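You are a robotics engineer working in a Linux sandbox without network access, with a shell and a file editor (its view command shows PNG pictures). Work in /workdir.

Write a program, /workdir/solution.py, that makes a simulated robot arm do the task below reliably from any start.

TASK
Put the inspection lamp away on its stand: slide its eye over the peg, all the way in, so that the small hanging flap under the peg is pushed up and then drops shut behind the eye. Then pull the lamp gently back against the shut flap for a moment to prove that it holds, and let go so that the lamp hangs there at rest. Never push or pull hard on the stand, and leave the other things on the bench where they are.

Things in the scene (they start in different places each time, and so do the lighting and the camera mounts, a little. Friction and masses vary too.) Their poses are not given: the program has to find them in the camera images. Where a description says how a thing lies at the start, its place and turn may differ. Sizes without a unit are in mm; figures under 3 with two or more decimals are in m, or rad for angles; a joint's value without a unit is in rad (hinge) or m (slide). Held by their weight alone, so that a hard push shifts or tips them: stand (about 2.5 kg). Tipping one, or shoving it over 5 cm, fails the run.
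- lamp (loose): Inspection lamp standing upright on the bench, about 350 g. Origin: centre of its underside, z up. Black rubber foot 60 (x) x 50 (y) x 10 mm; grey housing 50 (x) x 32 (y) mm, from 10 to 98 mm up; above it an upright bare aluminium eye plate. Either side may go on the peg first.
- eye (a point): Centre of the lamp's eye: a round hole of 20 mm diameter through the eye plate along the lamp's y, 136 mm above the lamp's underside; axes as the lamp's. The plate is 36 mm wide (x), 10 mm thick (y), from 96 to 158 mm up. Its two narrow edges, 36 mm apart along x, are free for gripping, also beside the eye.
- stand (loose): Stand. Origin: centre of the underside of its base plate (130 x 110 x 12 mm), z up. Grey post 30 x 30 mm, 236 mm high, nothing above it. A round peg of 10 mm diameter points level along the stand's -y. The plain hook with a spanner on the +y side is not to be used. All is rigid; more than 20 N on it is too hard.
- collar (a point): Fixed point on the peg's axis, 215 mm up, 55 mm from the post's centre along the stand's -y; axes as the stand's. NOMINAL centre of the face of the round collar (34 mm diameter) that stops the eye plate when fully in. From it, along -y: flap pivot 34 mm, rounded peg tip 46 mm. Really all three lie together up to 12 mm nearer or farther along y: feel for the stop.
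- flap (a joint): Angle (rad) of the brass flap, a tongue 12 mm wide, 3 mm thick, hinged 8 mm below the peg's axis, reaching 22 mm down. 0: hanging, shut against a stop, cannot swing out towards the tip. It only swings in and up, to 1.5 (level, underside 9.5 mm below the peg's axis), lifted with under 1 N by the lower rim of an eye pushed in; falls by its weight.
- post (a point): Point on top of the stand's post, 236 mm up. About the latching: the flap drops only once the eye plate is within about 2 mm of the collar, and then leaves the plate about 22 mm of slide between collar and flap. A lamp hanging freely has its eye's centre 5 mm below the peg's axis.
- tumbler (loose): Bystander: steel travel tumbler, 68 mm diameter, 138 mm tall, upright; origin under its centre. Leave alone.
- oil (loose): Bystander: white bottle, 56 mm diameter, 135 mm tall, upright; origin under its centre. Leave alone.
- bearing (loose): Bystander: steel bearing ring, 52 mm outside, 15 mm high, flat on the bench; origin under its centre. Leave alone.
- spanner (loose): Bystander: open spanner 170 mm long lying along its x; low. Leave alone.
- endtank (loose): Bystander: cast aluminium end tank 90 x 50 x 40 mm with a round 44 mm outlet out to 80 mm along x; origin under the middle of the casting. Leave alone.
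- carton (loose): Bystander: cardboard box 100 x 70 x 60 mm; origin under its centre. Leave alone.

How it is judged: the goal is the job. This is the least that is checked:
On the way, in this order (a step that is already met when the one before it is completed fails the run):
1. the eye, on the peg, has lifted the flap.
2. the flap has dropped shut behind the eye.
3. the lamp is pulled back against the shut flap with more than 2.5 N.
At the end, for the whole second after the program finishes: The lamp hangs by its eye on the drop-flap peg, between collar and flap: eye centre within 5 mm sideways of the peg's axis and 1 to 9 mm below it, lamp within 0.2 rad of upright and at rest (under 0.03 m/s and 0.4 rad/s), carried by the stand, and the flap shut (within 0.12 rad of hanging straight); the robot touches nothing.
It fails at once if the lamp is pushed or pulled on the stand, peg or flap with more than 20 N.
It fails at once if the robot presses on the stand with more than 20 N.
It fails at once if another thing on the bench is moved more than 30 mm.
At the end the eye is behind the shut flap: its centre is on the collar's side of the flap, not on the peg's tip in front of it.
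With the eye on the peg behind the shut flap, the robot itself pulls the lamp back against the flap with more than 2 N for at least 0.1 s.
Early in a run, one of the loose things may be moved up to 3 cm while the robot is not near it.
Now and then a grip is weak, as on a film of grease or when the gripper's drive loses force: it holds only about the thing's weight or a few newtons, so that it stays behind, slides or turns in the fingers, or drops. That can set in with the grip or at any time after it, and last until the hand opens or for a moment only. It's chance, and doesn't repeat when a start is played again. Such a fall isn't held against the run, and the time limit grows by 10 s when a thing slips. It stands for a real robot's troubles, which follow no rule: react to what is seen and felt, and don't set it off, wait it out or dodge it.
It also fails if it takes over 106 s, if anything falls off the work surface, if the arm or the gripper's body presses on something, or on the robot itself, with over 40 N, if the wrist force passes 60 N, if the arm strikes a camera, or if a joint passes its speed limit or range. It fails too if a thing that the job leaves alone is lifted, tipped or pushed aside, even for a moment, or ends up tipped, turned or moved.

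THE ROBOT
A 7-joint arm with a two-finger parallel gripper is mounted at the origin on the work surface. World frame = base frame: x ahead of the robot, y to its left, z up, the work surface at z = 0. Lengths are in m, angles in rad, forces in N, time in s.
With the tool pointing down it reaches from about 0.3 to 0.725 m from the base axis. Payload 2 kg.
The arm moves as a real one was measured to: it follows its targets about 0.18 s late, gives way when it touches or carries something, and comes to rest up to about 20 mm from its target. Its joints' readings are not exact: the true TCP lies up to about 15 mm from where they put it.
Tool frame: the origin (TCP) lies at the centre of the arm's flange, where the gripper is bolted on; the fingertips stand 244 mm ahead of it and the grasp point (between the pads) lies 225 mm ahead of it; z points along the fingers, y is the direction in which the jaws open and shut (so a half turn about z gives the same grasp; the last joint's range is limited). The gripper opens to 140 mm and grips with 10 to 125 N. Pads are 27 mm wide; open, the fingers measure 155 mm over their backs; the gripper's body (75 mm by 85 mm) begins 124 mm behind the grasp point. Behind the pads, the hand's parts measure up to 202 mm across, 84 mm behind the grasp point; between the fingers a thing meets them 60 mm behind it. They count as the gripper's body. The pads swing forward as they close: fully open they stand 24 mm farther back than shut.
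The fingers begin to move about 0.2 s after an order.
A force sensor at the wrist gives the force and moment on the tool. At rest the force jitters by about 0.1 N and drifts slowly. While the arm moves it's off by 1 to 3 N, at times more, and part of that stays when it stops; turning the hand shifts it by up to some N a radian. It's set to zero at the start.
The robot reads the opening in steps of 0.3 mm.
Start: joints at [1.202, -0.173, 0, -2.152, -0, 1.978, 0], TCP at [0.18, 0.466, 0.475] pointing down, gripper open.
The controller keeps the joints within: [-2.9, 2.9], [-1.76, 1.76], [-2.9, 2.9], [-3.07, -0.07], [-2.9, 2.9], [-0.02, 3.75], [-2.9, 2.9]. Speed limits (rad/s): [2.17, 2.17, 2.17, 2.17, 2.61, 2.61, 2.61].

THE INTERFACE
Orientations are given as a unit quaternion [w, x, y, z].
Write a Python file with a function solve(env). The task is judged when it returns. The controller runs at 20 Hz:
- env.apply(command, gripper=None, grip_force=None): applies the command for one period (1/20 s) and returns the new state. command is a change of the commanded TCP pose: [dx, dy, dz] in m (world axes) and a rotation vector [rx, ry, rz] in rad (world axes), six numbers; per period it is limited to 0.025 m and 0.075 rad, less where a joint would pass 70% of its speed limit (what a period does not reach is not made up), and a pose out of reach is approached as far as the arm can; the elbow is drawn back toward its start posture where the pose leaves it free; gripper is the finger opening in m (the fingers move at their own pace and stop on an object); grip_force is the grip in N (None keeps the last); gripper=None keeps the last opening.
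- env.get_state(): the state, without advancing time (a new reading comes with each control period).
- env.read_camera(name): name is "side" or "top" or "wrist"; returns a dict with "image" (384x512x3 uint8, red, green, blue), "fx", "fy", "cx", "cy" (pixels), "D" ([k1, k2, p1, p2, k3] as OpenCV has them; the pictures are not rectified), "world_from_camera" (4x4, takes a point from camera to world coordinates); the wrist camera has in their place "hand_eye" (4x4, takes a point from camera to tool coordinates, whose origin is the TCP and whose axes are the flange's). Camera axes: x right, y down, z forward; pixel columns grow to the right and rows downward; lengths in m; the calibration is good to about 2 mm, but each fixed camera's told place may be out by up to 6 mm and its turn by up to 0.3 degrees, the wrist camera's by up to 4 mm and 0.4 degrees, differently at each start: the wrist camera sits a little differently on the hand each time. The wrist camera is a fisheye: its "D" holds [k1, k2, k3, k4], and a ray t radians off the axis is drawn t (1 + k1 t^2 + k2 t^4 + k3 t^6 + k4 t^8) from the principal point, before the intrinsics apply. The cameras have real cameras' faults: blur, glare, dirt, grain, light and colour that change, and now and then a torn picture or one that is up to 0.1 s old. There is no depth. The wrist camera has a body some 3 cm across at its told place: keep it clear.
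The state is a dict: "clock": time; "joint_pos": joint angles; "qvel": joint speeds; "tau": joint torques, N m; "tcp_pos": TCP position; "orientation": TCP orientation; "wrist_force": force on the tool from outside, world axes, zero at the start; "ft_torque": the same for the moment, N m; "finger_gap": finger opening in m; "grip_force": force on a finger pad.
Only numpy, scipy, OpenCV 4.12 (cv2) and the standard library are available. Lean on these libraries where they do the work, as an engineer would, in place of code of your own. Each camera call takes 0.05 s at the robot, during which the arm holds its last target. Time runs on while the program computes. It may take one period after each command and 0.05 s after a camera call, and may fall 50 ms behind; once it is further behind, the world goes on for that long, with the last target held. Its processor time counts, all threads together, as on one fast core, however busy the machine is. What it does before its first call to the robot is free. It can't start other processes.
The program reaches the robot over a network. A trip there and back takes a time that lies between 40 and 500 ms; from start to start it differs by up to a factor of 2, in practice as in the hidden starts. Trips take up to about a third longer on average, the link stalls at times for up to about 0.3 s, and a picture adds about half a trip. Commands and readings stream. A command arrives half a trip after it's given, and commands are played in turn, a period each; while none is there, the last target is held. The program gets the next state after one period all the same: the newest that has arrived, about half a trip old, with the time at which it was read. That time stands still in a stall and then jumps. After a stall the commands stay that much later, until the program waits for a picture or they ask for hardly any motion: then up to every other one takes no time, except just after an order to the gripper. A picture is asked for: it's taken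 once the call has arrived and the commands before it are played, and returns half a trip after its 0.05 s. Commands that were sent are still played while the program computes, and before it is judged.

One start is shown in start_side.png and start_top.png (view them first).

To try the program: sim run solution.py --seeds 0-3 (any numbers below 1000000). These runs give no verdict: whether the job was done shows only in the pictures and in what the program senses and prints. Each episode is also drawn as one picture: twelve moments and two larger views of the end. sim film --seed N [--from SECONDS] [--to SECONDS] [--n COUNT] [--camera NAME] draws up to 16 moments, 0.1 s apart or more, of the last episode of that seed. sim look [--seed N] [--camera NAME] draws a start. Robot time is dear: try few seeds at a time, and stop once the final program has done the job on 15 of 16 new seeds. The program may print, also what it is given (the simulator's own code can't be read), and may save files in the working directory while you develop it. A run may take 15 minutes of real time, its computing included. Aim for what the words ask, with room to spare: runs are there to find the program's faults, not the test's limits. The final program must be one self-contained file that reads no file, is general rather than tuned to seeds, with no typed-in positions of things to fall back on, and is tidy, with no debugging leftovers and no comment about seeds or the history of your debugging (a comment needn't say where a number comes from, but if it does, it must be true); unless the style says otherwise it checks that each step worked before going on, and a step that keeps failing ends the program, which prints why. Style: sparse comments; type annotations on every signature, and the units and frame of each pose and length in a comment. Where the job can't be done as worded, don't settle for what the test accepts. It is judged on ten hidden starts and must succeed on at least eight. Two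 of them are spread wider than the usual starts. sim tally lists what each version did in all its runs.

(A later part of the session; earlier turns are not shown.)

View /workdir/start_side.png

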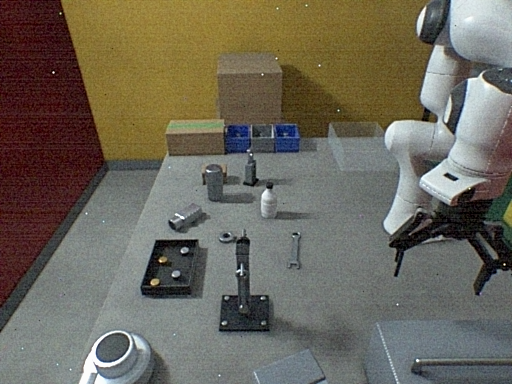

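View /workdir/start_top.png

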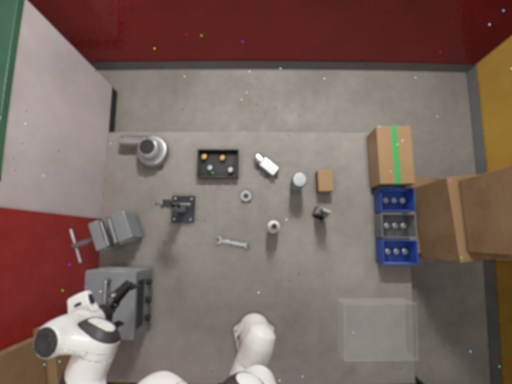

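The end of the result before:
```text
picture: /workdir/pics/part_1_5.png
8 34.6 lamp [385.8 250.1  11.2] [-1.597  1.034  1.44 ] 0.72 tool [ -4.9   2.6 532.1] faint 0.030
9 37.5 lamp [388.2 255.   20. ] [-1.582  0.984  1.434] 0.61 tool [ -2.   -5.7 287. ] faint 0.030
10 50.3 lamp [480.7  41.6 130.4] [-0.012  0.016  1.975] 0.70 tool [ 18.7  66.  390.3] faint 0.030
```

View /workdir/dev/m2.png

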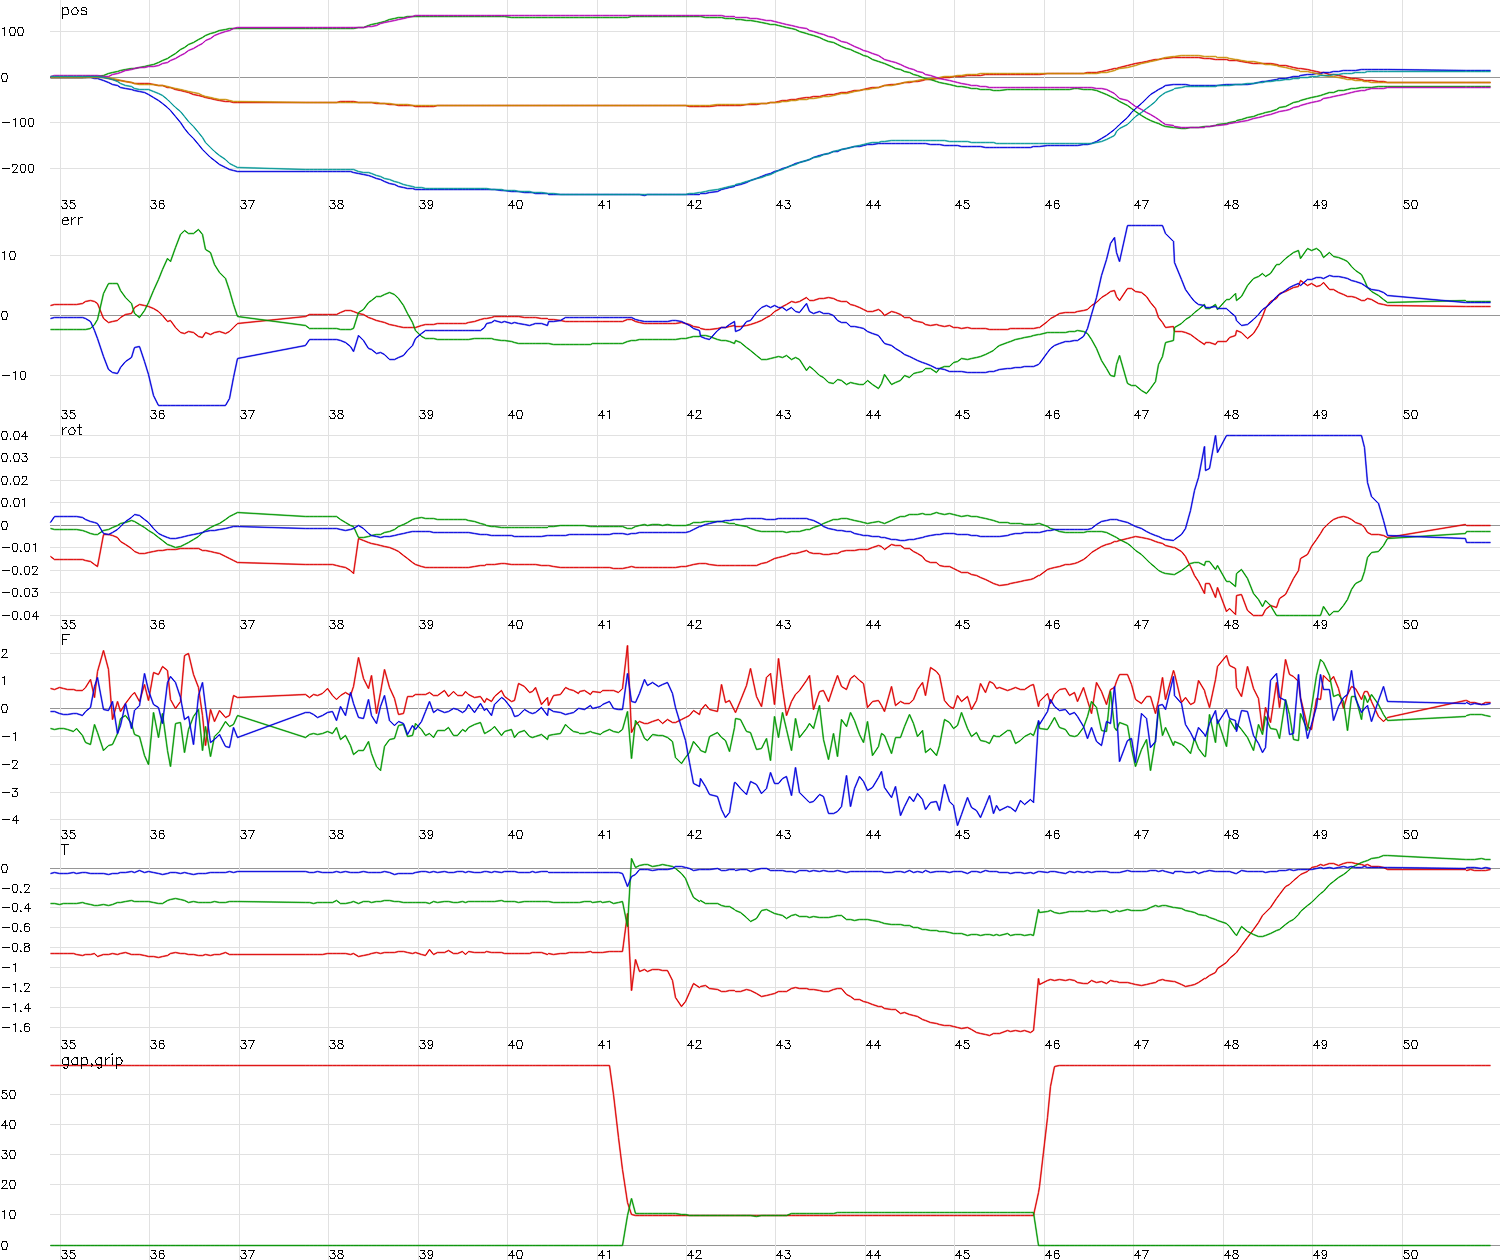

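```bash
cd /workdir/dev; python3 - <<'E'
s=open('job.py').read()
def rep(a,b):
    global s
    assert s.count(a)==1,a
    s=s.replace(a,b)
rep('''        turn = min(0.45, 0.7 - grip[:3, 2] @ lamp[:3, 2]) * np''','''        turn = min(0.45 if lies_flat(lamp) else 0.8, 1.0 - grip[:3, 2] @ lamp[:3, 2]) * np''')
rep('''def lying(''','''def lies_flat(lamp: Array) -> bool:
    """Whether a lying lamp (world_from_lamp) is on a broad side."""
    return bool(abs(lamp[2, 1]) > 0.7)


def lying(''')
rep("    if abs(lamp[2, 1]) > 0.7:\n        side","    if lies_flat(lamp):\n        side")
rep("* Y if abs(lamp[2, 1]) > 0.7 else","* Y if lies_flat(lamp) else")
rep("        flat = abs(lamp[2, 1]) > 0.7\n","        flat, unloaded = lies_flat(lamp), arm.force()[2]\n")
rep('''        arm.hold(0.4)
        self.open_hand()
''','''        arm.settle()
        if arm.force()[2] - unloaded < -0.6 * self.weight:
            arm.lower(0.03, 0.02, 1.5)
        self.open_hand()
''')
open('job.py','w').write(s)
E
sh build.sh; cat run.py fault_drop.py > run_drop.py; cat ../solution.py
```

```bash
cd /workdir; sed -n '330,620p' solution.py
```

```bash
cd /workdir; (sim run dev/run_drop.py --seeds 4 > dev/o1.txt 2>&1 & sim run dev/run_drop.py --seeds 5 > dev/o3.txt 2>&1; wait); cat dev/o[13].txt | grep -v ' press eye'
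```

```text
"""Hangs the inspection lamp on the stand's peg, latches it behind the flap, proves the latch and lets go.

Lamp and stand are found by fitting edge models to wrist camera pictures; peg, collar and flap are then felt for.
Lengths are in m, angles in rad, forces in N and picture coordinates in px.
A pose a_from_b is a 4x4 matrix that takes points from frame b to frame a.
"""
from functools import lru_cache
from typing import Any, Callable

import cv2
import numpy as np
from scipy.ndimage import gaussian_filter1d, map_coordinates, maximum_filter1d
from scipy.optimize import least_squares
from scipy.spatial.transform import Rotation

Array = np.ndarray
X, Y, Z = np.eye(3)


# ---------------------------------------------------------------- poses

def pose(position: Any = (0, 0, 0), rotvec: Any = (0, 0, 0)) -> Array:
    matrix = np.eye(4)
    matrix[:3, :3] = Rotation.from_rotvec(np.array(rotvec, float)).as_matrix()
    matrix[:3, 3] = position
    return matrix


def inverse(a_from_b: Array) -> Array:
    return np.linalg.inv(a_from_b)


def carry(a_from_b: Array, points: Array) -> Array:
    return points @ a_from_b[:3, :3].T + a_from_b[:3, 3]


def turn_between(start: Array, end: Array) -> Array:
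    """Rotation vector (rad, parent frame) that turns pose start into pose end."""
    return Rotation.from_matrix(end[:3, :3] @ start[:3, :3].T).as_rotvec()


def difference(start: Array, end: Array) -> Array:
    """Shift (m) and rotation vector (rad) in world axes from pose start to pose end."""
    return np.r_[end[:3, 3] - start[:3, 3], turn_between(start, end)]


def displaced(start: Array, change: Array) -> Array:
    """Inverse of difference."""
    return pose(start[:3, 3] + change[:3], change[3:]) @ pose(-start[:3, 3]) @ start


def heading(a_from_b: Array) -> float:
    return float(np.arctan2(a_from_b[1, 0], a_from_b[0, 0]))


# ---------------------------------------------------------------- edge models

class Model:
    """Sample points on the edges of boxes and of cylinders along y; m, in the thing's own frame."""

    def __init__(self, pivot: Array) -> None:
        self.pivot = pivot  # the point that a fit turns the model about
        self.solids: list[Array] = []
        self.rows = np.zeros((0, 11))

    def edge(self, points: Array, tangents: Array, weight: float, outward: Any = (0, 0, 0), radius: float = 0.0) -> None:
        """outward, if given, points to the brighter side; radius makes it the outline of a rod around the points."""
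        rows = np.zeros((len(points), 11))
        rows[:, :3], rows[:, 3:6], rows[:, 6:9], rows[:, 9], rows[:, 10] = points, tangents, outward, weight, radius
        self.rows = np.vstack([self.rows, rows])

    def line(self, start: Array, end: Array, step: float, weight: float, outward: Any = (0, 0, 0), radius: float = 0.0) -> None:
        length = np.linalg.norm(end - start)
        count = max(2, round(length / step))
        share = (np.arange(count)[:, None] + 1) / (count + 1)
        self.edge(start + share * (end - start), (end - start) / length, weight, outward, radius)

    def circle(self, centre: Any, radius: float, u: Array, v: Array, count: int, weight: float,
               arc: float = 2 * np.pi, bright: bool = False) -> None:
        angle = (np.arange(count)[:, None] + 0.5) * arc / count
        radial = np.cos(angle) * u + np.sin(angle) * v
        self.edge(centre + radius * radial, np.cos(angle) * v - np.sin(angle) * u, weight, -0.5 * radial * bright)

    def box(self, low: Any, high: Any, step: float, weight: float, dark: bool = False, underside: bool = False) -> None:
        corners = np.array([low, high], float)
        self.solids.append(corners)
        for axis in range(3):
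            a, b = (axis + 1) % 3, (axis + 2) % 3
            for i, j in np.ndindex(2, 2):
                ends, outward = corners.copy(), np.zeros(3)
                ends[:, a], ends[:, b] = corners[i, a], corners[j, b]
                outward[a], outward[b] = 2 * i - 1, 2 * j - 1
                if underside or outward[2] >= 0:
                    self.line(ends[0], ends[1], step, weight, outward * dark)

    def rod(self, start: Array, end: Array, radius: float, step: float, weight: float) -> None:
        for side in (-1, 1):
            self.line(start, end, step, weight, radius=side * radius)

    def seen_from(self, eye: Array) -> tuple[Array, Array, Array, Array]:
        """Points, tangents, polarities (+1: brighter to the tangent's left, 0: unknown) and weights of the
        samples that the thing itself does not hide from eye (m, the thing's frame)."""
        rows = self.rows
        points, tangents, outward, weights = rows[:, :3], rows[:, 3:6], rows[:, 6:9], rows[:, 9]
        across = np.cross(eye - points, tangents)
        points = points + rows[:, 10:] * across / np.linalg.norm(across, axis=1, keepdims=True)
        rays = eye - points
        solids = np.array(self.solids) + np.array([[2e-4], [-2e-4]])
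        reach = (solids[:, :, None] - points) / np.where(rays == 0, 1e-9, rays)
        enter, leave = reach.min(1).max(2), reach.max(1).min(2)
        visible = ~((enter < leave) & (leave > 0)).any(0)
        # The edge of a dark box has a polarity only where it is part of the outline, and is faint elsewhere.
        inner = (np.trunc(outward) * rays > 0).sum(1) == 2
        polarity = np.sign((outward * across).sum(1)) * ~inner
        weights = weights * np.where(inner, 0.25, 1.0)
        return points[visible], tangents[visible], polarity[visible], weights[visible]


EYE = np.array([0, 0, 0.136])  # m, lamp frame
PEG_HEIGHT = 0.215  # m, stand frame
COLLAR_DISTANCE = 0.055  # m, nominal, along the stand's -y
PEG_LENGTH = 0.046  # m, from the collar's face to the tip


@lru_cache
def lamp_model(step: float) -> Model:
    model = Model(EYE)
    # Foot and housing have rounded edges, so their outlines lie a little inside their sizes.
    model.box((-0.0298, -0.0248, 0), (0.0298, 0.0248, 0.010), step, 1.5, dark=True, underside=True)
    model.box((-0.0244, -0.0157, 0.010), (0.0244, 0.0157, 0.098), 1.5 * step, 0.7)
    model.box((-0.018, -0.005, 0.098), (0.018, 0.005, 0.158), step, 1.0, underside=True)
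    for side in (-1, 1):
        model.circle(EYE + side * 0.005 * Y, 0.010, X, Z, round(0.08 / step), 1.0)
    return model


@lru_cache
def peg_model(step: float, collar: float) -> Model:
    """The peg with its collar's face this far (m) along the stand's -y."""
    model = Model(PEG_HEIGHT * Z)
    face = np.array([0, -collar, PEG_HEIGHT])
    model.solids.append(np.array([face + (-0.011, 0, -0.011), face + (0.011, 0.008, 0.011)]))
    model.rod(face - 0.006 * Y, face - 0.030 * Y, 0.005, 0.6 * step, 1.0)
    model.circle(face - (PEG_LENGTH - 0.005) * Y, 0.005, X, -Y, round(0.04 / step), 1.0, np.pi)
    for depth in (0, 0.008):
        model.circle(face + depth * Y, 0.017, X, Z, round(0.06 / step), 0.6, np.pi)
    return model


@lru_cache
def stand_model(step: float, collar: float | None = None) -> Model:
    model = Model(PEG_HEIGHT * Z - COLLAR_DISTANCE * Y)
    model.box((-0.065, -0.055, 0), (0.065, 0.055, 0.012), 2 * step, 0.7, dark=True, underside=True)
    model.box((-0.015, -0.015, 0.012), (0.015, 0.015, 0.236), 6 * step, 0.3)
    square = np.array([(-1, -1, 0), (1, -1, 0), (1, 1, 0), (-1, 1, 0)])
    for start, end in zip(square, np.roll(square, 1, 0)):
        model.line(0.015 * start + 0.236 * Z, 0.015 * end + 0.236 * Z, 0.6 * step, 1.0)
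        model.circle(start * (0.050, 0.040, 0) + 0.018 * Z, 0.006, X, Y, round(0.045 / step), 1.0, bright=True)  # bolt head
    if collar is None:
        model.rod(np.array([0, -0.068, PEG_HEIGHT]), np.array([0, -0.085, PEG_HEIGHT]), 0.005, 0.4 * step, 1.0)
    else:
        model.rows = np.vstack([model.rows, peg_model(step, collar).rows])
    return model


def fingertip_reach(gap: float) -> float:
    """How far (m, tool z) the fingertips stand ahead of the TCP at an opening (m); they swing on 0.1 m links."""
    return 0.144 + float(np.sqrt(0.1 ** 2 - (gap / 2 - 0.005) ** 2))


def pads_model(gap: float) -> Model:
    """Outline of the open pads as the wrist camera sees it; m, tool frame."""
    tip = fingertip_reach(gap) * Z
    model = Model(tip)
    for out in (Y, -Y):
        near, far = tip + gap / 2 * out - 0.0135 * X, tip + gap / 2 * out + 0.0135 * X
        back = near + 0.0075 * out
        model.solids.append(np.sort([back - 0.065 * Z, far], 0))
        model.line(near, far, 0.002, 1.0, Z - out)
        model.line(near, back, 0.002, 1.0, Z - X)
        model.line(far, far - 0.030 * Z, 0.002, 1.0, X - out)
        model.line(back, back - 0.035 * Z, 0.002, 1.0, out - X)
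    return model


# ---------------------------------------------------------------- wrist camera pictures

FOCAL, WIDTH, HEIGHT = 400.0, 780, 540  # px, of the rectified picture
CENTRE = np.array([WIDTH - 1, HEIGHT - 1]) / 2
DIRECTIONS = 16


def project(points: Array) -> Array:
    """Camera frame (m) to rectified picture (px)."""
    return FOCAL * points[..., :2] / np.maximum(points[..., 2:], 0.01) + CENTRE


def sample(picture: Array, pixels: Array) -> Array:
    return map_coordinates(picture, [pixels[..., 1], pixels[..., 0]], order=1)


def gripper_mask(camera_from_tool: Array, gap: float) -> Array:
    """Pixels that the gripper may cover."""
    mask = np.zeros((HEIGHT, WIDTH), np.uint8)
    tip, half = fingertip_reach(gap), gap / 2
    # Sections (half width in x, inner y, outer y, z) in m, tool frame; each part is the hull of two of them.
    parts = [((0.015, half - 0.001, half + 0.010, tip + 0.002), (0.015, half - 0.001, half + 0.012, tip - 0.066)),
             ((0.019, half - 0.001, half + 0.018, tip - 0.062), (0.021, 0.004, 0.030, 0.085)),
             ((0.015, half + 0.010, half + 0.046, tip - 0.060), (0.021, 0.030, half / 3 + 0.078, 0.085)),
             ((0.032, -0.045, 0.045, 0.095), (0.038, -0.045, 0.045, 0.060))]
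    for side in (-1, 1):
        for part in parts:
            corners = np.array([(s * w, side * y, z) for w, *ys, z in part for y in ys for s in (-1, 1)])
            cv2.fillConvexPoly(mask, cv2.convexHull(project(carry(camera_from_tool, corners)).astype(np.int32)), 1)
    return mask > 0


class View:
    """A rectified wrist picture with its edge gradients and the poses it was taken from."""

    def __init__(self, shot: dict, world_from_tool: Array, tool_from_camera: Array, gap: float) -> None:
        lens = np.array([[shot["fx"], 0, shot["cx"]], [0, shot["fy"], shot["cy"]], [0, 0, 1]])
        pinhole = np.array([[FOCAL, 0, CENTRE[0]], [0, FOCAL, CENTRE[1]], [0, 0, 1]])
        u, v = cv2.fisheye.initUndistortRectifyMap(lens, np.array(shot["D"], float), np.eye(3), pinhole, (WIDTH, HEIGHT), cv2.CV_32FC1)
        grey = cv2.cvtColor(shot["image"], cv2.COLOR_RGB2GRAY).astype(np.float32)
        self.grey = cv2.remap(grey, u, v, cv2.INTER_LINEAR, borderMode=cv2.BORDER_REPLICATE)
        self.inside = (u > 2) & (v > 2) & (u < grey.shape[1] - 3) & (v < grey.shape[0] - 3)
        self.usable = (self.inside & ~gripper_mask(inverse(tool_from_camera), gap)).astype(np.float32)
        smooth = cv2.GaussianBlur(self.grey, (0, 0), 0.8)
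        level = cv2.blur(smooth, (9, 9)) + 20
        self.gx = cv2.Sobel(smooth, cv2.CV_32F, 1, 0, scale=1 / 8) / level
        self.gy = cv2.Sobel(smooth, cv2.CV_32F, 0, 1, scale=1 / 8) / level
        self.faint = max(0.03, 4 * float(np.median(np.hypot(self.gx, self.gy)[self.usable > 0][::7])))
        self.world_from_tool = world_from_tool
        self.world_from_camera = world_from_tool @ tool_from_camera

    def edgeness(self, along: Array, magnitude: Array) -> Array:
        """0 to 1: how clear an edge is, from the gradient's part along its normal and the gradient's size."""
        along = np.maximum(along, 0)
        return along / (along + self.faint) * (along / (magnitude + 1e-6)) ** 4

    def outline(self, model: Model, world_from_thing: Array) -> tuple[Array, Array, Array, Array, Array]:
        """Visible samples: points (m, thing's frame), pixels, normals in the picture, polarities, weights."""
        camera_from_thing = inverse(self.world_from_camera) @ world_from_thing
        points, tangents, polarity, weights = model.seen_from(inverse(camera_from_thing)[:3, 3])
        pixels = project(carry(camera_from_thing, points))
        along = project(carry(camera_from_thing, points + 1e-3 * tangents)) - pixels
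        length = np.linalg.norm(along, axis=1) + 1e-9
        normals = np.c_[along[:, 1], -along[:, 0]] / length[:, None]
        foreshortening = length * carry(camera_from_thing, points)[:, 2] / (1e-3 * FOCAL)
        return points, pixels, normals, polarity, weights * np.clip(foreshortening, 0, 1)

    def profiles(self, pixels: Array, normals: Array, polarity: Array, offsets: Array) -> tuple[Array, Array]:
        """Gradient and edgeness at offsets (px) along each sample's normal."""
        spots = pixels[:, None] + offsets[:, None] * normals[:, None]
        gx, gy = sample(self.gx, spots), sample(self.gy, spots)
        along = gx * normals[:, :1] + gy * normals[:, 1:]
        along = np.where(polarity[:, None] == 0, np.abs(along), polarity[:, None] * along)
        return along, self.edgeness(along, np.hypot(gx, gy))

    def score(self, model: Model, world_from_thing: Array) -> float:
        """0 to 1: how well the picture shows the thing at this pose; hidden edges count a little against it."""
        _, pixels, normals, polarity, weights = self.outline(model, world_from_thing)
        usable = sample(self.usable, pixels)
        _, edgeness = self.profiles(pixels, normals, polarity, np.array([-0.7, 0, 0.7]))
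        return float((weights * usable) @ edgeness.max(1) / (weights @ (0.3 + 0.7 * usable)))

    def matches(self, model: Model, world_from_thing: Array, reach: float) -> tuple[Array, Array, Array, Array]:
        """Edges within reach (px) of the samples: points (m, thing's frame), edge pixels, normals, weights."""
        points, pixels, normals, polarity, weights = self.outline(model, world_from_thing)
        offsets = np.arange(-reach - 0.5, reach + 0.6, 0.5)
        along, edgeness = self.profiles(pixels, normals, polarity, offsets)
        before, middle, after = along[:, :-2], along[:, 1:-1], along[:, 2:]
        merit = ((middle > before) & (middle >= after)) * edgeness[:, 1:-1]
        best = (merit * np.exp(-0.5 * (offsets[1:-1] / reach) ** 2)).argmax(1)
        pick = np.arange(len(points)), best
        bend = np.minimum(before[pick] - 2 * middle[pick] + after[pick], -1e-9)
        shift = offsets[best + 1] + np.clip(0.25 * (before[pick] - after[pick]) / bend, -0.5, 0.5)
        found = pixels + shift[:, None] * normals
        weights = weights * merit[pick] * sample(self.usable, found)
        keep = weights > 0.03
        return points[keep], found[keep], normals[keep], weights[keep]


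def scan(view: View, model: Model, prior: Array, spread: Array) -> Array:
    """Best pose (world_from_thing) on grids around prior. Each sample's edge profile is read once, and three
< truncated lines 287-856 >
...lamp) up. Its weight swivels it
        in the fingers at first; toward the end, where that fails, the hand turns along with it."""
        place = carry(lamp, SWIVEL)
        turn = min(0.45 if lies_flat(lamp) else 0.8, 1.0 - grip[:3, 2] @ lamp[:3, 2]) * np.cross(lamp[:3, 2], Z)
        shares = (1 - np.cos(np.linspace(0, np.pi, steps))) / 2
        return [pose(carry(righting(lamp, u), place) - 0.008 * u ** 3 * Z, u ** 3 * turn) @ pose(-place) @ grip for u in shares]

    def lying_grip(self, lamp: Array) -> tuple[Array, float]:
        """world_from_tool with the fingertips at the plate of a lying lamp (world_from_lamp), leaning only if it must,
        and the room (m) it has from the stand while it rights the lamp."""
        along, place = np.arctan2(lamp[1, 2], lamp[0, 2]), carry(lamp, SWIVEL)
        grips = [pose(place, along * Z) @ pose(rotvec=lean * Y) @ pose(fingertip_reach(OPEN) * Z, turn * Z) @ DOWN
                 for lean in (0, 0.25, -0.25, 0.5, -0.5) for turn in (0, np.pi)]
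        rated = [(grip, min(map(self.room, self.righting_path(lamp, grip, 7)))) for grip in grips if abs(wrist_angle(grip)) < 2.6]
        return max(rated, key=lambda pair: min(pair[1], 0.015) - 0.03 * pair[0][2, 2] - 0.001 * abs(wrist_angle(pair[0])))

    def right_lamp(self) -> Callable:
        """Stands a fallen lamp up over the edge of its foot, with a grip so light that the plate swivels in it."""
        arm, guess = self.arm, lying(self.lamp, self.bench)
        grip, room = self.lying_grip(guess)
        if room < 0.003:
            raise Trouble("the fallen lamp lies too near the stand")
        arm.move(grip @ pose(-0.25 * Z))
        arm.move(grip @ pose(-0.05 * Z))
        upward = np.abs(guess[2, :3])
        lamp, score = fit(self.look(), lamp_model(0.003), guess, np.r_[0.006 - 0.0045 * upward, 0.02 + 0.03 * upward])
        if score < SEEN:
            raise Trouble("the fallen lamp is not where it was")
        arm.move(pose(carry(lamp, SWIVEL) - carry(guess, SWIVEL) + 0.004 * Z) @ grip, 0.06)
        arm.settle()
        flat, unloaded = lies_flat(lamp), arm.force()[2]
        if arm.lower(0.028 if flat else 0.014, 0.015, 2.5):
            arm.move(pose(0.004 * Z) @ arm.tcp, 0.03)
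        arm.grip(SHUT if flat else 0.0, 10.0)
        arm.hold(0.5)
        for tool in self.righting_path(lamp, arm.reference, 76):
            arm.step(tool)
        arm.settle()
        if arm.force()[2] - unloaded < -0.6 * self.weight:
            arm.lower(0.03, 0.02, 1.5)
        self.open_hand()
        self.rise(0.47)
        if not self.hover(righting(lamp, 1.0) @ lamp):
            raise Trouble("the lamp did not stand up")
        return self.grasp

    # ------------------------------------------------------------ at the stand

    def eye_at(self, out: float, height: float, lean: float = 0.0) -> Array:
        """world_from_tool that puts the eye out (m) in front of the peg's tip and height (m) over its axis,
        with the lamp's foot swung toward the stand by lean (rad)."""
        place = (0, -self.collar - PEG_LENGTH - out, PEG_HEIGHT + height)
        return self.stand @ pose(place, lean * X) @ pose(-EYE) @ inverse(self.held)

    def eye(self, tool: Array) -> Array:
        """The held eye's centre (m, stand axes) from the middle of the collar's face, with the hand at tool (world_from_tool)."""
        return carry(inverse(self.stand) @ tool @ self.held, EYE) - (0, -self.collar, PEG_HEIGHT)

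    def felt(self) -> Array:
        """Force of the stand on the lamp; N, stand axes."""
        return (self.arm.force() - self.free_force) @ self.stand[:3, :3]

    def look_held(self, learn: float = 0.0) -> View:
        """A view that is also used to follow the lamp, should it have slid or turned in the fingers."""
        for _ in range(2):
            view = self.look(learn)
            lamp, score = fit(view, lamp_model(0.003), view.world_from_tool @ self.seen_held, IN_HAND)
            if score > SEEN:
                break
        else:
            raise Trouble("the lamp has shifted far in the fingers")
        held = inverse(view.world_from_tool) @ lamp
        change = np.abs(difference(self.seen_held @ pose(EYE), held @ pose(EYE)))
        if change[0] > 0.002 or change[2] > 0.003 or change[4] > 0.04:
            self.say("the lamp has slipped in the fingers")
            self.held, self.seen_held, self.slipped = held @ inverse(self.seen_held) @ self.held, held, True
        return view

    def bring(self) -> Callable:
        """Carries the lamp over the bystanders and down in front of the peg."""
        arm = self.arm
        arm.watch = self.watch_grip
        arm.move(pose((self.bench + CARRY_HEIGHT - (arm.reference @ self.held)[2, 3]) * Z) @ arm.reference, 0.12)
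        goal = self.eye_at(0.078, HIGH, LEAN)
        if abs(wrist_angle(goal)) > 2.8:
            raise Trouble("the wrist cannot face the peg")
        start, end = self.eye(arm.reference), self.eye(goal)
        around = carry(self.stand, np.array([start[0], end[1] - self.collar - 0.03, PEG_HEIGHT + HIGH]))
        arm.move(goal, via=around if start[1] > end[1] else None)
        for _ in range(3):
            view = self.look_held()
            stand, score = self.refind(view, stand_model, self.stand, 0.3)
            if score > SEEN and self.measure_stand(view, stand):
                break
            arm.move(arm.reference @ pose(0.02 * Y))
        else:
            raise Trouble("the stand is not where it was")
        # The bench is level, so the height it had under the lamp is weighed in against the picture's.
        self.stand[2, 3] += 0.6 * (self.bench - self.stand[2, 3])
        self.stand = fit(view, stand_model(0.004, self.collar), self.stand, LEVELLED)[0]
        arm.move(self.eye_at(0.028 + LEAN * HIGH, HIGH, LEAN))
        arm.move(self.eye_at(0.028, 0.0, LEAN), 0.08)
        return self.thread

    def slide(self, speed: float, load: float | None = None, height: float = 0.0) -> None:
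        """One period along the peg at speed (m/s, stand y), giving way sideways. The eye rests on the peg with
        load (N), or without a load it keeps to height (m) over the axis."""
        force, eye = self.felt(), self.eye(self.arm.tcp)
        sideways = 0.0012 * beyond(force[0], 0.3) - 0.5 * eye[0]
        if load is None:
            upward = 0.001 * beyond(force[2], 0.4) + 0.5 * (height - eye[2])
        else:
            upward = 0.0009 * beyond(force[2] - load, 0.2)
        velocity = np.array([np.clip(sideways, -0.004, 0.004), speed, np.clip(upward, -0.004, 0.004)])
        self.arm.step(pose(self.stand[:3, :3] @ velocity * PERIOD) @ self.arm.reference)

    def thread(self) -> Callable:
        """Lines the eye up by sight, slips it over the peg's tip and lowers it onto the peg."""
        arm = self.arm
        for aim in (-0.002, -0.007, 0.003):  # m, heights of the eye over the peg's axis
            for attempt in range(4):
                arm.move(self.eye_at(0.013, aim), 0.04)
                view = self.look_held(0.6 if attempt else 0.0)
                stand, score = fit(view, stand_model(0.004, self.collar), self.stand, LEVELLED)
                if score < SEEN:
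                    continue
                self.stand = stand
                miss = difference(self.eye_at(0.013, aim) @ GRASP_POINT, arm.tcp @ GRASP_POINT)
                if np.all(np.abs(miss.reshape(2, 3) @ stand[:3, :3]) < [(0.002, 0.006, 0.002), (0.04, 0.04, 0.04)]):
                    break
            self.free_force, self.on_peg = arm.force(), True
            inside = -PEG_LENGTH + 0.005  # m, stand y from the collar: the plate covers the tip but not yet the flap
            while self.eye(arm.reference)[1] < inside and self.felt()[1] > -2.0:
                self.slide(0.013, height=aim)
            for _ in range(12):
                self.slide(0.0, height=aim)
            entered = self.eye(arm.tcp)[1] > inside - 0.005 and self.felt()[1] > -2.0
            if entered and (self.felt()[2] > 0.8 or arm.lower(0.014, 0.005, 0.7)):
                return self.let_go_early if self.slipped or self.weak() else self.latch
            self.say("the eye missed the peg")
            arm.move(pose(-0.02 * self.stand[:3, 1]) @ arm.reference, 0.04)
            self.on_peg = False
        raise Trouble("the eye does not go over the peg")

    def press(self, way: int, stop: float, force: float, load: float | None, height: float = 0.0) -> float:
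        """Slides along way times the stand's y to a stop expected at stop (m, stand y from the collar) and leans on
        it with force (N) for half a second. Returns where it stopped, or infinity if nothing stopped it there."""
        arm, deadline, leaning = self.arm, self.arm.clock + 12.0, []
        while arm.clock < deadline:
            resistance, place = -way * self.felt()[1], self.eye(arm.tcp)[1]
            if way * (place - stop) > 0.006:
                break
            leaning = leaning + [place] if resistance > 0.85 * force else []
            if len(leaning) >= 10 and abs(leaning[-10] - place) < 0.001:
                return float(place)
            near = way * (self.eye(arm.reference)[1] - stop) > 0.005 or resistance > 2.2
            self.slide(way * (0.0014 * (force - resistance) if near else 0.015), load, height)
        return np.inf

    def latch(self) -> Callable:
        """Pushes the eye home and pulls it back against the flap. About 6 N at the peg would tip the stand."""
        self.arm.watch = self.watch_grip
        for _ in range(2):
            home = self.press(1, -HALF_PLATE, 3.6, 0.8)
            if abs(home + HALF_PLATE) > 0.006:
                raise Trouble("the plate did not come to rest against the collar")
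            # Just clear of the peg, all of the pull goes into the flap.
            back = self.press(-1, home - FLAP_SLIDE, 4.2, None, self.eye(self.arm.tcp)[2] + 0.001)
            if abs(home - back - FLAP_SLIDE) < 0.005:
                self.say(f"the flap holds {self.felt()[1]:.1f} N, {1000 * (home - back):.1f} mm from the collar")
                self.hang()
                return self.check
            self.say("the flap did not stop the lamp")
        raise Trouble("the flap does not hold")

    def hang(self) -> None:
        """Rests the lamp on the peg between collar and flap, opens the hand and takes it away upward."""
        arm, middle = self.arm, -HALF_PLATE - FLAP_SLIDE / 2
        arm.watch = None
        if self.holding():
            distance = middle + 0.004 - self.eye(arm.reference)[1]
            for _ in range(round(abs(distance) / 0.018 / PERIOD)):
                self.slide(0.018 * np.sign(distance) * (np.sign(distance) * self.felt()[1] > -3.0), 1.0)
            for period in range(60):
                arm.payload = max(0.0, arm.payload - LAMP_WEIGHT / 12)
                force = self.felt()
                if period > 20 and force[2] > 0.7 * self.weight and np.abs(force[:2]).max() < 1.2:
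                    break
                self.slide(0.002 * force[1], self.weight)
        self.open_hand()
        arm.move(pose(0.075 * Z) @ arm.reference, 0.06)

    def see_hanging(self) -> Array | None:
        """If the lamp is seen to hang on the peg, its pose with any swing (stand_from_lamp)."""
        view, model = self.look(), lamp_model(0.003)
        stand, score = fit(view, stand_model(0.004), self.stand, LEVELLED)
        stand = stand if score > SEEN else self.stand
        guesses = [stand @ pose((0, -self.collar - out, PEG_HEIGHT - 0.005) - EYE) for out in np.arange(0.005, 0.043, 0.002)]
        plumb = max((polish(view, model, guess, HANGING, guess) for guess in guesses), key=lambda lamp: view.score(model, lamp))
        lamp = polish(view, model, plumb, SWINGING, plumb)
        if view.score(model, lamp) < SEEN:
            return None
        self.stand, self.hanging = stand, plumb
        return inverse(stand) @ lamp

    def let_go_early(self) -> Callable:
        self.hang()
        return self.regrip

    def regrip(self) -> Callable:
        """Takes a fresh grip on the lamp where it hangs on the peg."""
        if self.see_hanging() is None and self.see_hanging() is None:
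            self.on_peg = False
            return self.find_lamp
        self.close_on(self.hanging, GRIP, HANGING)
        self.arm.settle()
        self.watch_grip()
        self.free_force = self.free_force - self.weight * Z
        self.arm.payload = LAMP_WEIGHT
        return self.latch

    def check(self) -> None:
        """Watches the released lamp until it hangs still behind the flap."""
        sightings: list[Array] = []
        for count in range(7):
            lamp = self.see_hanging()
            if lamp is not None:
                sightings.append(lamp)
            elif count == 2 and not sightings:
                break
            swings = [np.linalg.norm(turn_between(lamp, sightings[-1])[:2]) for lamp in sightings[-3:]]
            if len(swings) == 3 and max(swings) < 0.015 or sightings and self.arm.clock > 101:
                break
        if not sightings:
            raise Trouble("the lamp is not seen on the peg")
        if np.median([carry(lamp, EYE)[1] for lamp in sightings]) < -self.collar - 0.034:
            raise Trouble("the lamp hangs in front of the flap")

    # ------------------------------------------------------------ after trouble

    def recover(self) -> Callable:
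        """Leaves the lamp at rest, on the peg or on the bench, and starts again from there."""
        arm = self.arm
        arm.settle()
        if self.on_peg:
            if arm.gap < 0.05:
                self.hang()
            else:
                self.rise(0.505)
            return self.regrip
        if self.holding():
            self.put_back()
        if arm.gap < 0.05:
            self.open_hand()
        self.rise()
        near = self.lamp is not None and np.linalg.norm((self.lamp - arm.reference)[:2, 3]) < 0.08
        return self.grasp if near and self.lamp[2, 2] > 0.7 and self.hover(self.lamp) else self.find_lamp

    def put_back(self) -> None:
        """Lowers the held lamp onto the place it came from."""
        arm, home = self.arm, self.lamp @ inverse(self.held)
        if np.linalg.norm((home - arm.reference)[:2, 3]) > 0.02:
            if self.eye(arm.reference)[2] < HIGH / 2:
                arm.move(self.eye_at(0.038, 0.0, LEAN), 0.05)
                arm.move(self.eye_at(0.038 + LEAN * HIGH, HIGH, LEAN), 0.1)
                arm.move(self.eye_at(0.085, HIGH, LEAN))
            arm.move(pose((self.bench + CARRY_HEIGHT + 0.02 - (arm.reference @ self.held)[2, 3]) * Z) @ arm.reference, 0.12)
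            arm.move(pose((CARRY_HEIGHT + 0.02) * Z) @ home)
            arm.move(pose(0.04 * Z) @ home, 0.12)
            arm.settle()
        if self.holding():
            arm.lower(arm.reference[2, 3] - home[2, 3] + 0.006, 0.02, 2.0)


def solve(env: Any) -> None:
    Job(env).run()
```

```text
        return np.r_[change + step, np.sign(distance) * np.sqrt(weights * np.log1p((distance / 0.8) ** 2))]

    for reach in (2.5, 2.0, 1.5):
        change += least_squares(misfit, np.zeros(6), args=view.matches(model, prior @ moved(change), reach), max_nfev=6).x
    return prior @ moved(change)


def fit(view: View, model: Model, prior: Array, spread: Array) -> tuple[Array, float]:
    """The thing's pose (world_from_thing) in the picture, and its score.
    spread: how far it may be from prior, as three lengths (m) and three angles (rad) in the thing's frame."""
    results = [polish(view, model, prior, spread, start) for start in (prior, scan(view, model, prior, spread))]
    return max(((result, view.score(model, result)) for result in results), key=lambda entry: entry[1])


def search(view: View, model: Model, attitudes: list[Array], centre: Array, radius: float, count: int) -> list[Array]:
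    """Likeliest poses (world_from_thing) on the bench within radius (m) of centre (m, world x and y).
    attitudes: poses of the thing resting at the world's origin."""
    angles = np.arange(DIRECTIONS) * 2 * np.pi / DIRECTIONS
    gx, gy = (cv2.resize(g, None, fx=0.5, fy=0.5, interpolation=cv2.INTER_AREA) for g in (view.gx, view.gy))
    usable, magnitude = view.usable[::2, ::2], np.hypot(gx, gy)
    signed = [view.edgeness(gx * np.float32(np.cos(a)) + gy * np.float32(np.sin(a)), magnitude) for a in angles]
    signed = np.array([cv2.GaussianBlur(cv2.dilate(s * usable, np.ones((2, 2))), (0, 0), 0.6) for s in signed])
    maps = np.concatenate([signed, np.maximum(signed, np.roll(signed, DIRECTIONS // 2, 0))])
    maps = np.where(usable > 0, maps, np.float32(0.12))
    cell, step = 0.060, 0.005  # m
    ticks = np.arange(-cell / 2, cell / 2, step) + step / 2
    shifts = np.array([(x, y, 0) for x in ticks for y in ticks])
    camera_from_world = inverse(view.world_from_camera)
    camera_shifts = (shifts @ camera_from_world[:3, :3].T).astype(np.float32)
    cells = np.arange(-np.ceil(radius / cell - 0.5), np.ceil(radius / cell - 0.5) + 1) * cell
    grey = cv2.resize(view.grey, None, fx=0.25, fy=0.25, interpolation=cv2.INTER_AREA).astype(np.uint8)
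    dark = (view.grey < 0.75 * cv2.resize(cv2.medianBlur(grey, 61), (WIDTH, HEIGHT))) & (view.usable > 0)
    dark = cv2.dilate(cv2.morphologyEx(dark.astype(np.uint8), cv2.MORPH_OPEN, np.ones((3, 3))), np.ones((25, 25)))
    ranked = []
    for x, y in ((x, y) for x in cells for y in cells if np.hypot(x, y) < radius + cell / 2):
        place = pose((centre[0] + x, centre[1] + y, 0))
        if not sample(dark, project(carry(camera_from_world @ place, shifts))).any():
            continue
        for attitude in attitudes:
            points, _, normals, polarity, weights = view.outline(model, place @ attitude)
            turn = np.arctan2(normals[:, 1], normals[:, 0]) + np.pi * (polarity < 0)
            layer = np.round(turn * DIRECTIONS / (2 * np.pi)).astype(int) % DIRECTIONS + DIRECTIONS * (polarity == 0)
            spots = carry(camera_from_world @ place @ attitude, points).astype(np.float32)[:, None] + camera_shifts
            pixels = (project(spots) / 2 + 0.75).astype(int)
            values = maps[layer[:, None], pixels[..., 1].clip(0, HEIGHT // 2 - 1), pixels[..., 0].clip(0, WIDTH // 2 - 1)]
            scores = weights @ values / weights.sum()
            ranked.append((scores.max(), pose(shifts[scores.argmax()]) @ place @ attitude))
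    ranked.sort(key=lambda entry: -entry[0])
    return [candidate for _, candidate in ranked[:count]]


# ---------------------------------------------------------------- arm

PERIOD = 0.05  # s
# Modified Denavit-Hartenberg rows: a (m), d (m), alpha (quarter turns); the last d reaches the TCP.
LINKS = [(0, 0.333, 0), (0, 0, -1), (0, 0.316, 1), (0.0825, 0, 1), (-0.0825, 0.384, -1), (0, 0, 1), (0.088, 0.107, 1)]
# The arm acts as springs against joint friction; these values were fitted to its torques and resting errors.
JOINT_STIFFNESS = np.diag([52, 39, 65, 32, 45, 32, 13.0])  # N m/rad
TCP_STIFFNESS = np.diag([325, 325, 325, 12.5, 12.5, 12.5])  # N/m, N m/rad
JOINT_FRICTION = np.array([0.42, 0.95, 0.0, 0.66, 0.78, 0.56, 0.42])  # N m
OWN_SAG = 1.1  # N, downward: the load that the empty arm seems to carry
GRASP_POINT = pose(0.225 * Z)  # tool_from_grasp


class Trouble(Exception):
    """A step did not work."""


def jacobian(joints: Array) -> Array:
    """Joint speeds to the TCP's linear and angular speed in world axes."""
    frame, axes, origins = np.eye(4), [], []
    for (a, d, quarters), angle in zip(LINKS, joints):
        c, s, upright = np.cos(angle), np.sin(angle), 1 - abs(quarters)
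        frame = frame @ np.array([[c, -s, 0, a], [s * upright, c * upright, -quarters, -quarters * d],
                                  [s * quarters, c * quarters, upright, upright * d], [0, 0, 0, 1]])
        axes.append(frame[:3, 2])
        origins.append(frame[:3, 3])
    return np.vstack([np.cross(axes, frame[:3, 3] - origins).T, np.transpose(axes)])


def bearing(world_from_tool: Array) -> float:
    return float(np.arctan2(world_from_tool[1, 3], world_from_tool[0, 3]))


def wrist_angle(world_from_tool: Array) -> float:
    """About where the last joint stands (rad) with the tool pointing down at this pose."""
    return float((bearing(world_from_tool) - heading(world_from_tool) + np.pi) % (2 * np.pi) - np.pi)


class Arm:
    """Steers the TCP along a reference pose, leading the commanded pose by what friction and load take away."""

    def __init__(self, env: Any) -> None:
        self.env = env
        self.state = env.get_state()
        self.reference = self.tcp  # world_from_tool
        self.commanded = self.tcp  # world_from_tool
        self.bias = np.zeros(6)  # m and rad, world axes: the lead that the model does not explain
        self.slack = np.zeros(7)  # -1 to 1: which way each joint last moved
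        self.lead = np.zeros(7)  # follows slack at a limited rate
        self.payload = 0.0  # N
        self.readings = [self.state["wrist_force"]]  # N, world axes
        self.watch: Callable[[], None] | None = None
        self.tool_from_camera: Array | None = None

    @property
    def tcp(self) -> Array:
        """Measured world_from_tool."""
        return pose(self.state["tcp_pos"], Rotation.from_quat(self.state["orientation"], scalar_first=True).as_rotvec())

    @property
    def clock(self) -> float:
        return float(self.state["clock"])

    @property
    def gap(self) -> float:
        return float(self.state["finger_gap"])

    def force(self, periods: int = 3) -> Array:
        """Mean of the latest wrist forces; N, world axes."""
        return np.mean(self.readings[-periods:], axis=0)

    def step(self, reference: Array, gripper: float | None = None, grip_force: float | None = None) -> None:
        """One period toward reference (world_from_tool); gripper in m, grip_force in N."""
        speeds = jacobian(self.state["joint_pos"])
        self.slack = np.clip(self.slack + np.linalg.pinv(speeds) @ difference(self.reference, reference) / 6e-4, -1, 1)
        self.lead += np.clip(self.slack - self.lead, -0.5, 0.5)
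        torque = JOINT_FRICTION * self.lead + (OWN_SAG + self.payload) * speeds[2]
        give = speeds @ np.linalg.solve(speeds.T @ TCP_STIFFNESS @ speeds + JOINT_STIFFNESS, torque)
        change = difference(self.commanded, displaced(reference, give + self.bias))
        change /= max(1, np.linalg.norm(change[:3]) / 0.024, np.linalg.norm(change[3:]) / 0.072)
        self.reference, self.commanded = reference, displaced(self.commanded, change)
        self.state = self.env.apply(change, gripper=gripper, grip_force=grip_force)
        self.readings.append(self.state["wrist_force"])
        if self.watch:
            self.watch()

    def hold(self, seconds: float) -> None:
        for _ in range(round(seconds / PERIOD)):
            self.step(self.reference)

    def grip(self, gap: float, force: float | None = None) -> None:
        self.step(self.reference, gap, force)

    def move(self, goal: Array, speed: float = 0.22, via: Array | None = None) -> None:
        """Smooth move to goal (world_from_tool) at a mean speed in m/s; via (m, world) bends the grasp point's path."""
        start, end = self.reference @ GRASP_POINT, goal @ GRASP_POINT
        shift = end[:3, 3] - start[:3, 3]
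        bend = np.zeros(3) if via is None else via - start[:3, 3] - shift / 2
        # The hand swings about the vertical the way that keeps the last joint in range.
        swing = bearing(goal) - wrist_angle(goal) - bearing(self.reference) + wrist_angle(self.reference)
        tilt = turn_between(start, pose(rotvec=-swing * Z) @ end)
        length = np.linalg.norm(shift) + np.linalg.norm(bend)
        seconds = max(0.3, length / speed, 2.6 * np.sqrt(length), 1.3 * abs(swing), 3.5 * np.linalg.norm(tilt))
        for share in np.linspace(0, 1, round(seconds / PERIOD) + 1)[1:]:
            u = share * share * (3 - 2 * share)
            frame = pose(rotvec=u * swing * Z) @ pose(rotvec=u * tilt) @ start
            frame[:3, 3] = start[:3, 3] + u * shift + 2 * u * (1 - u) * bend
            self.step(frame @ inverse(GRASP_POINT))

    def lower(self, depth: float, speed: float, limit: float) -> bool:
        """Goes down by at most depth (m) at speed (m/s); whether something pushed back with limit (N)."""
        unloaded = self.force()[2]
        for _ in range(round(depth / speed / PERIOD)):
            if self.force()[2] - unloaded > limit:
                break
            self.step(pose(-speed * PERIOD * Z) @ self.reference)
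        self.settle()
        return bool(self.force()[2] - unloaded > limit / 2)

    def settle(self) -> None:
        """Waits until the readings show the arm at rest."""
        self.hold(0.6)
        for _ in range(16):
            if np.linalg.norm(jacobian(self.state["joint_pos"])[:3] @ self.state["qvel"]) < 0.003:
                break
            self.hold(PERIOD)

    def anchor(self, learn: float = 0.0) -> None:
        """At rest and free of contact: restarts the reference where the arm is, and learns this share of the miss."""
        limit = np.repeat([0.012, 0.03], 3)
        self.bias = np.clip(self.bias + learn * difference(self.tcp, self.reference), -limit, limit)
        self.reference = self.tcp

    def shoot(self) -> dict:
        """A wrist picture once the arm has come to rest."""
        self.hold(0.5)
        shot = self.env.read_camera("wrist")
        self.state = self.env.get_state()
        self.readings += [self.state["wrist_force"]] * 3
        return shot

    def look(self) -> View:
        shot = self.shoot()
        return View(shot, self.tcp, self.tool_from_camera, self.gap)


# ---------------------------------------------------------------- grips and room

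OPEN, SHUT = 0.060, 0.024  # m; SHUT keeps the fingers off the peg should the plate escape them
GRIP_FORCE = 50.0  # N
LAMP_WEIGHT = 3.4  # N
HALF_PLATE = 0.005  # m
FLAP_SLIDE = 0.0225  # m, that the plate can slide between collar and shut flap
CARRY_HEIGHT = 0.165  # m, of the lamp's underside over the bench: above the tallest bystander
HIGH = CARRY_HEIGHT + EYE[2] - PEG_HEIGHT  # m, of the carried eye over the peg's axis
LEAN = 0.2  # rad, of the foot toward the stand on the way down, so that it misses things in front of the peg
HALF_TURN = pose(rotvec=np.pi * Z)
DOWN = pose(rotvec=np.pi * X)  # world_from_tool with the tool pointing down
# lamp_from_tool: on the plate's narrow edges, camera on the lamp's +y side. The plate's +y face stands 2 mm
# proud of the pads, or they would meet the collar before it does.
GRIP = pose((0, -0.0108, 0.359), -np.pi / 2 * Z) @ DOWN
SWIVEL = EYE + 0.006 * Z  # m, lamp frame: where a fallen lamp is taken

# Spreads for fit: three lengths (m) and three angles (rad) in the thing's frame.
ROUGH = np.array([0.008, 0.008, 0.007, 0.02, 0.02, 0.10])
FINE = np.array([0.004, 0.004, 0.003, 0.01, 0.01, 0.03])
LEVELLED = np.array([0.004, 0.004, 0.0004, 0.01, 0.01, 0.03])
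IN_HAND = np.array([0.001, 0.004, 0.005, 0.08, 0.01, 0.02])
HANGING = np.array([0.002, 0.002, 0.0005, 0.001, 0.001, 0.01])
SWINGING = np.array([0.002, 0.002, 0.0005, 0.03, 0.03, 0.05])
FOUND, SEEN = 0.45, 0.36  # least scores of a thing found by searching, and of one seen where it is expected

# Views (world_from_tool) that sweep the bench within reach, on the robot's left and on its right.
LEFT_VIEWS = [pose((x, y, 0.58), -0.06 * Y) @ DOWN for x, y in [(0.56, 0.23), (0.60, 0.32), (0.46, 0.25), (0.62, 0.10)]]
RIGHT_VIEWS = [pose((x, y, 0.58)) @ DOWN for x, y in [(0.57, -0.13), (0.50, -0.30), (0.64, 0.0), (0.46, 0.03), (0.62, -0.26)]]


def turned(attitude: Array, angles: Array) -> list[Array]:
    return [pose(rotvec=angle * Z) @ attitude for angle in angles]


def lies_flat(lamp: Array) -> bool:
    """Whether a lying lamp (world_from_lamp) is on a broad side."""
    return bool(abs(lamp[2, 1]) > 0.7)


def lying(lamp: Array, bench: float) -> Array:
    """The pose nearest to lamp (world_from_lamp) that rests on the edges of foot and housing on a bench at this z (m)."""
    if lies_flat(lamp):
        side = pose(0.026 * Z, (np.pi / 2 + 0.102) * X) @ (np.eye(4) if lamp[2, 1] > 0 else HALF_TURN)
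    else:
        side = pose(0.0305 * Z, (np.pi / 2 + 0.057) * X) @ pose(rotvec=np.sign(lamp[2, 0]) * np.pi / 2 * Z)
    return pose((lamp[0, 3], lamp[1, 3], bench), np.arctan2(lamp[0, 2], -lamp[1, 2]) * Z) @ side


def righting(lamp: Array, share: float) -> Array:
    """Motion (world frame) that tips a lying lamp (world_from_lamp) this share of the way up over its foot's edge."""
    edge = -np.sign(lamp[2, 1]) * 0.025 * Y if lies_flat(lamp) else -np.sign(lamp[2, 0]) * 0.030 * X  # m, lamp frame
    hinge, axis = carry(lamp, edge), np.cross(lamp[:3, 2], Z)
    return pose(hinge, share * np.arccos(lamp[2, 2]) * axis / np.linalg.norm(axis)) @ pose(-hinge)


def best_match(view: View, model: Callable[[float], Model], candidates: list[Array]) -> tuple[Array, float]:
    """The best fit (world_from_thing) from several first guesses, and its score."""
    polished = [polish(view, model(0.004), guess, ROUGH, guess) for guess in candidates]
    ranked = sorted(zip(polished, candidates), key=lambda pair: -view.score(model(0.004), pair[0]))
    fits = [fit(view, model(0.004), guess, ROUGH) for _, guess in ranked[:3]]
    return max(fits, key=lambda entry: entry[1], default=(np.eye(4), 0.0))


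def hand_clearance(tool_from_stand: Array, stand_points: Array) -> float:
    """Room (m) between points (m, stand frame) and the half-open hand as it comes in along its z to this pose."""
    x, y, z = carry(tool_from_stand, stand_points).T
    # The hand's sections, each reaching up to a z: (z, least x, greatest x, half width in y); m, tool frame.
    sections = [(0.250, -0.014, 0.014, 0.040), (0.190, -0.021, 0.021, 0.080), (0.105, -0.040, 0.040, 0.046),
                (0.045, -0.092, 0.0, 0.035), (0.015, -0.058, 0.058, 0.058)]
    return min(np.max([z - front, low - x, x - high, np.abs(y) - half], axis=0).min() for front, low, high, half in sections)


def clutter(view: View, spot: Array, lamp: Array) -> float:
    """0 to 1: how much of the bench around spot (m, world) is hidden or shows edges, lamp (world_from_lamp) aside."""
    ticks = np.arange(-0.05, 0.051, 0.002)
    patch = spot + np.array([(x, y, 0) for x in ticks for y in ticks if np.hypot(x, y) < 0.05])
    pixels = project(carry(inverse(view.world_from_camera), patch))
    own = np.zeros((HEIGHT, WIDTH), np.uint8)
    cv2.fillConvexPoly(own, cv2.convexHull(view.outline(lamp_model(0.004), lamp)[1].astype(np.int32)), 1)
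    edges = np.hypot(sample(view.gx, pixels), sample(view.gy, pixels)) > view.faint
    edges &= sample(cv2.dilate(own, np.ones((9, 9))), pixels) == 0
    return float(np.mean(edges + 0.1 * (sample(view.usable, pixels) < 0.5)))


def beyond(value: float, band: float) -> float:
    return float(value - np.clip(value, -band, band))


# ---------------------------------------------------------------- the job

class Job:
    """Each step checks its own result and returns the next step, or raises Trouble."""
```

```text
seed 4: stopped at 106.01 s: out of time (106.01 s, 16.72 s of it while the program computed)
  peaks (forces smoothed over 0.04 s; joint_speed as a share of its limit): {'wrist_N': 5.5, 'joint_speed': 0.54}
  printed:
      0.0 survey 
      5.0 find_lamp  stand [590. 197.   7.] -0.29 collar 0.055 bench 0.0
      11.5 grasp 
      21.1 bring tool eye [-11.4  -0.  222.9]
    INJECT drop 23.9417
    [ 24.6 s] bring: the lamp left the fingers
      24.6 recover eye [  51.4 -149.8   87.8] F [-0.1  1.2 -2.7]
      26.2 find_lamp  stand [590. 197.   7.] -0.29 collar 0.055 bench -1.8
      33.8 right_lamp 
    [ 37.2 s] right_lamp: the fallen lamp is not where it was
      37.2 recover 
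      39.3 find_lamp  stand [590. 197.   7.] -0.29 collar 0.055 bench -1.8
      68.5 right_lamp 
    [ 68.5 s] right_lamp: the fallen lamp lies too near the stand
      68.5 recover 
      69.3 find_lamp  stand [590. 197.   7.] -0.29 collar 0.055 bench -1.8
      77.6 grasp 
    [ 86.0 s] grasp: the lamp left the fingers
      86.0 recover eye [  23.1 -150.7 -103.9] F [-0.1  0.1 -3.1]
      89.9 grasp 
    [ 96.5 s] grasp: the lamp left the fingers
      96.5 recover eye [  27.5 -149.3  -90.5] F [-0.   0.1 -3.5]
      100.6 grasp 
    log 22
seed 4 drawn, picture: /workdir/pics/film_24_4.png
1 run
seed 5: ran (95.35 s, 6.51 s of it while the program computed)
  peaks (forces smoothed over 0.04 s; joint_speed as a share of its limit): {'wrist_N': 5.71, 'joint_speed': 0.43}
  printed:
      0.0 survey 
      4.6 find_lamp  stand [487. 341.  -3.] -0.15 collar 0.044 bench 0.0
      13.5 grasp 
      20.0 bring tool eye [-11.1  -0.2 221.8]
    INJECT drop 22.7417
    [ 23.3 s] bring: the lamp left the fingers
      23.3 recover eye [  58.6 -249.    88. ] F [-2.5  3.  -2.4]
      24.8 find_lamp  stand [487. 341.  -3.] -0.15 collar 0.044 bench -3.1
      32.5 right_lamp 
      51.8 grasp 
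      58.4 bring tool eye [-11.8  -0.3 222.1]
      65.4 thread eye [  0.8 -83.9  33.2] F [ 0.6 -0.6 -3.6] stand [485. 345.  -3.] -0.16 collar 0.044 bench -3.0
      74.0 latch eye [  0.3 -41.9  -5.3] F [-0.6 -0.5  1.6]
    [ 83.7 s] the flap holds 3.9 N, 22.6 mm from the collar
      83.7 hang eye [ -0.3 -28.   -3.3] F [-0.7  3.9 -0.3]
      88.8 check 
    [ 93.6 s] the lamp hangs latched on the peg
    log 21
seed 5 drawn, picture: /workdir/pics/film_23_5.png
1 run
```

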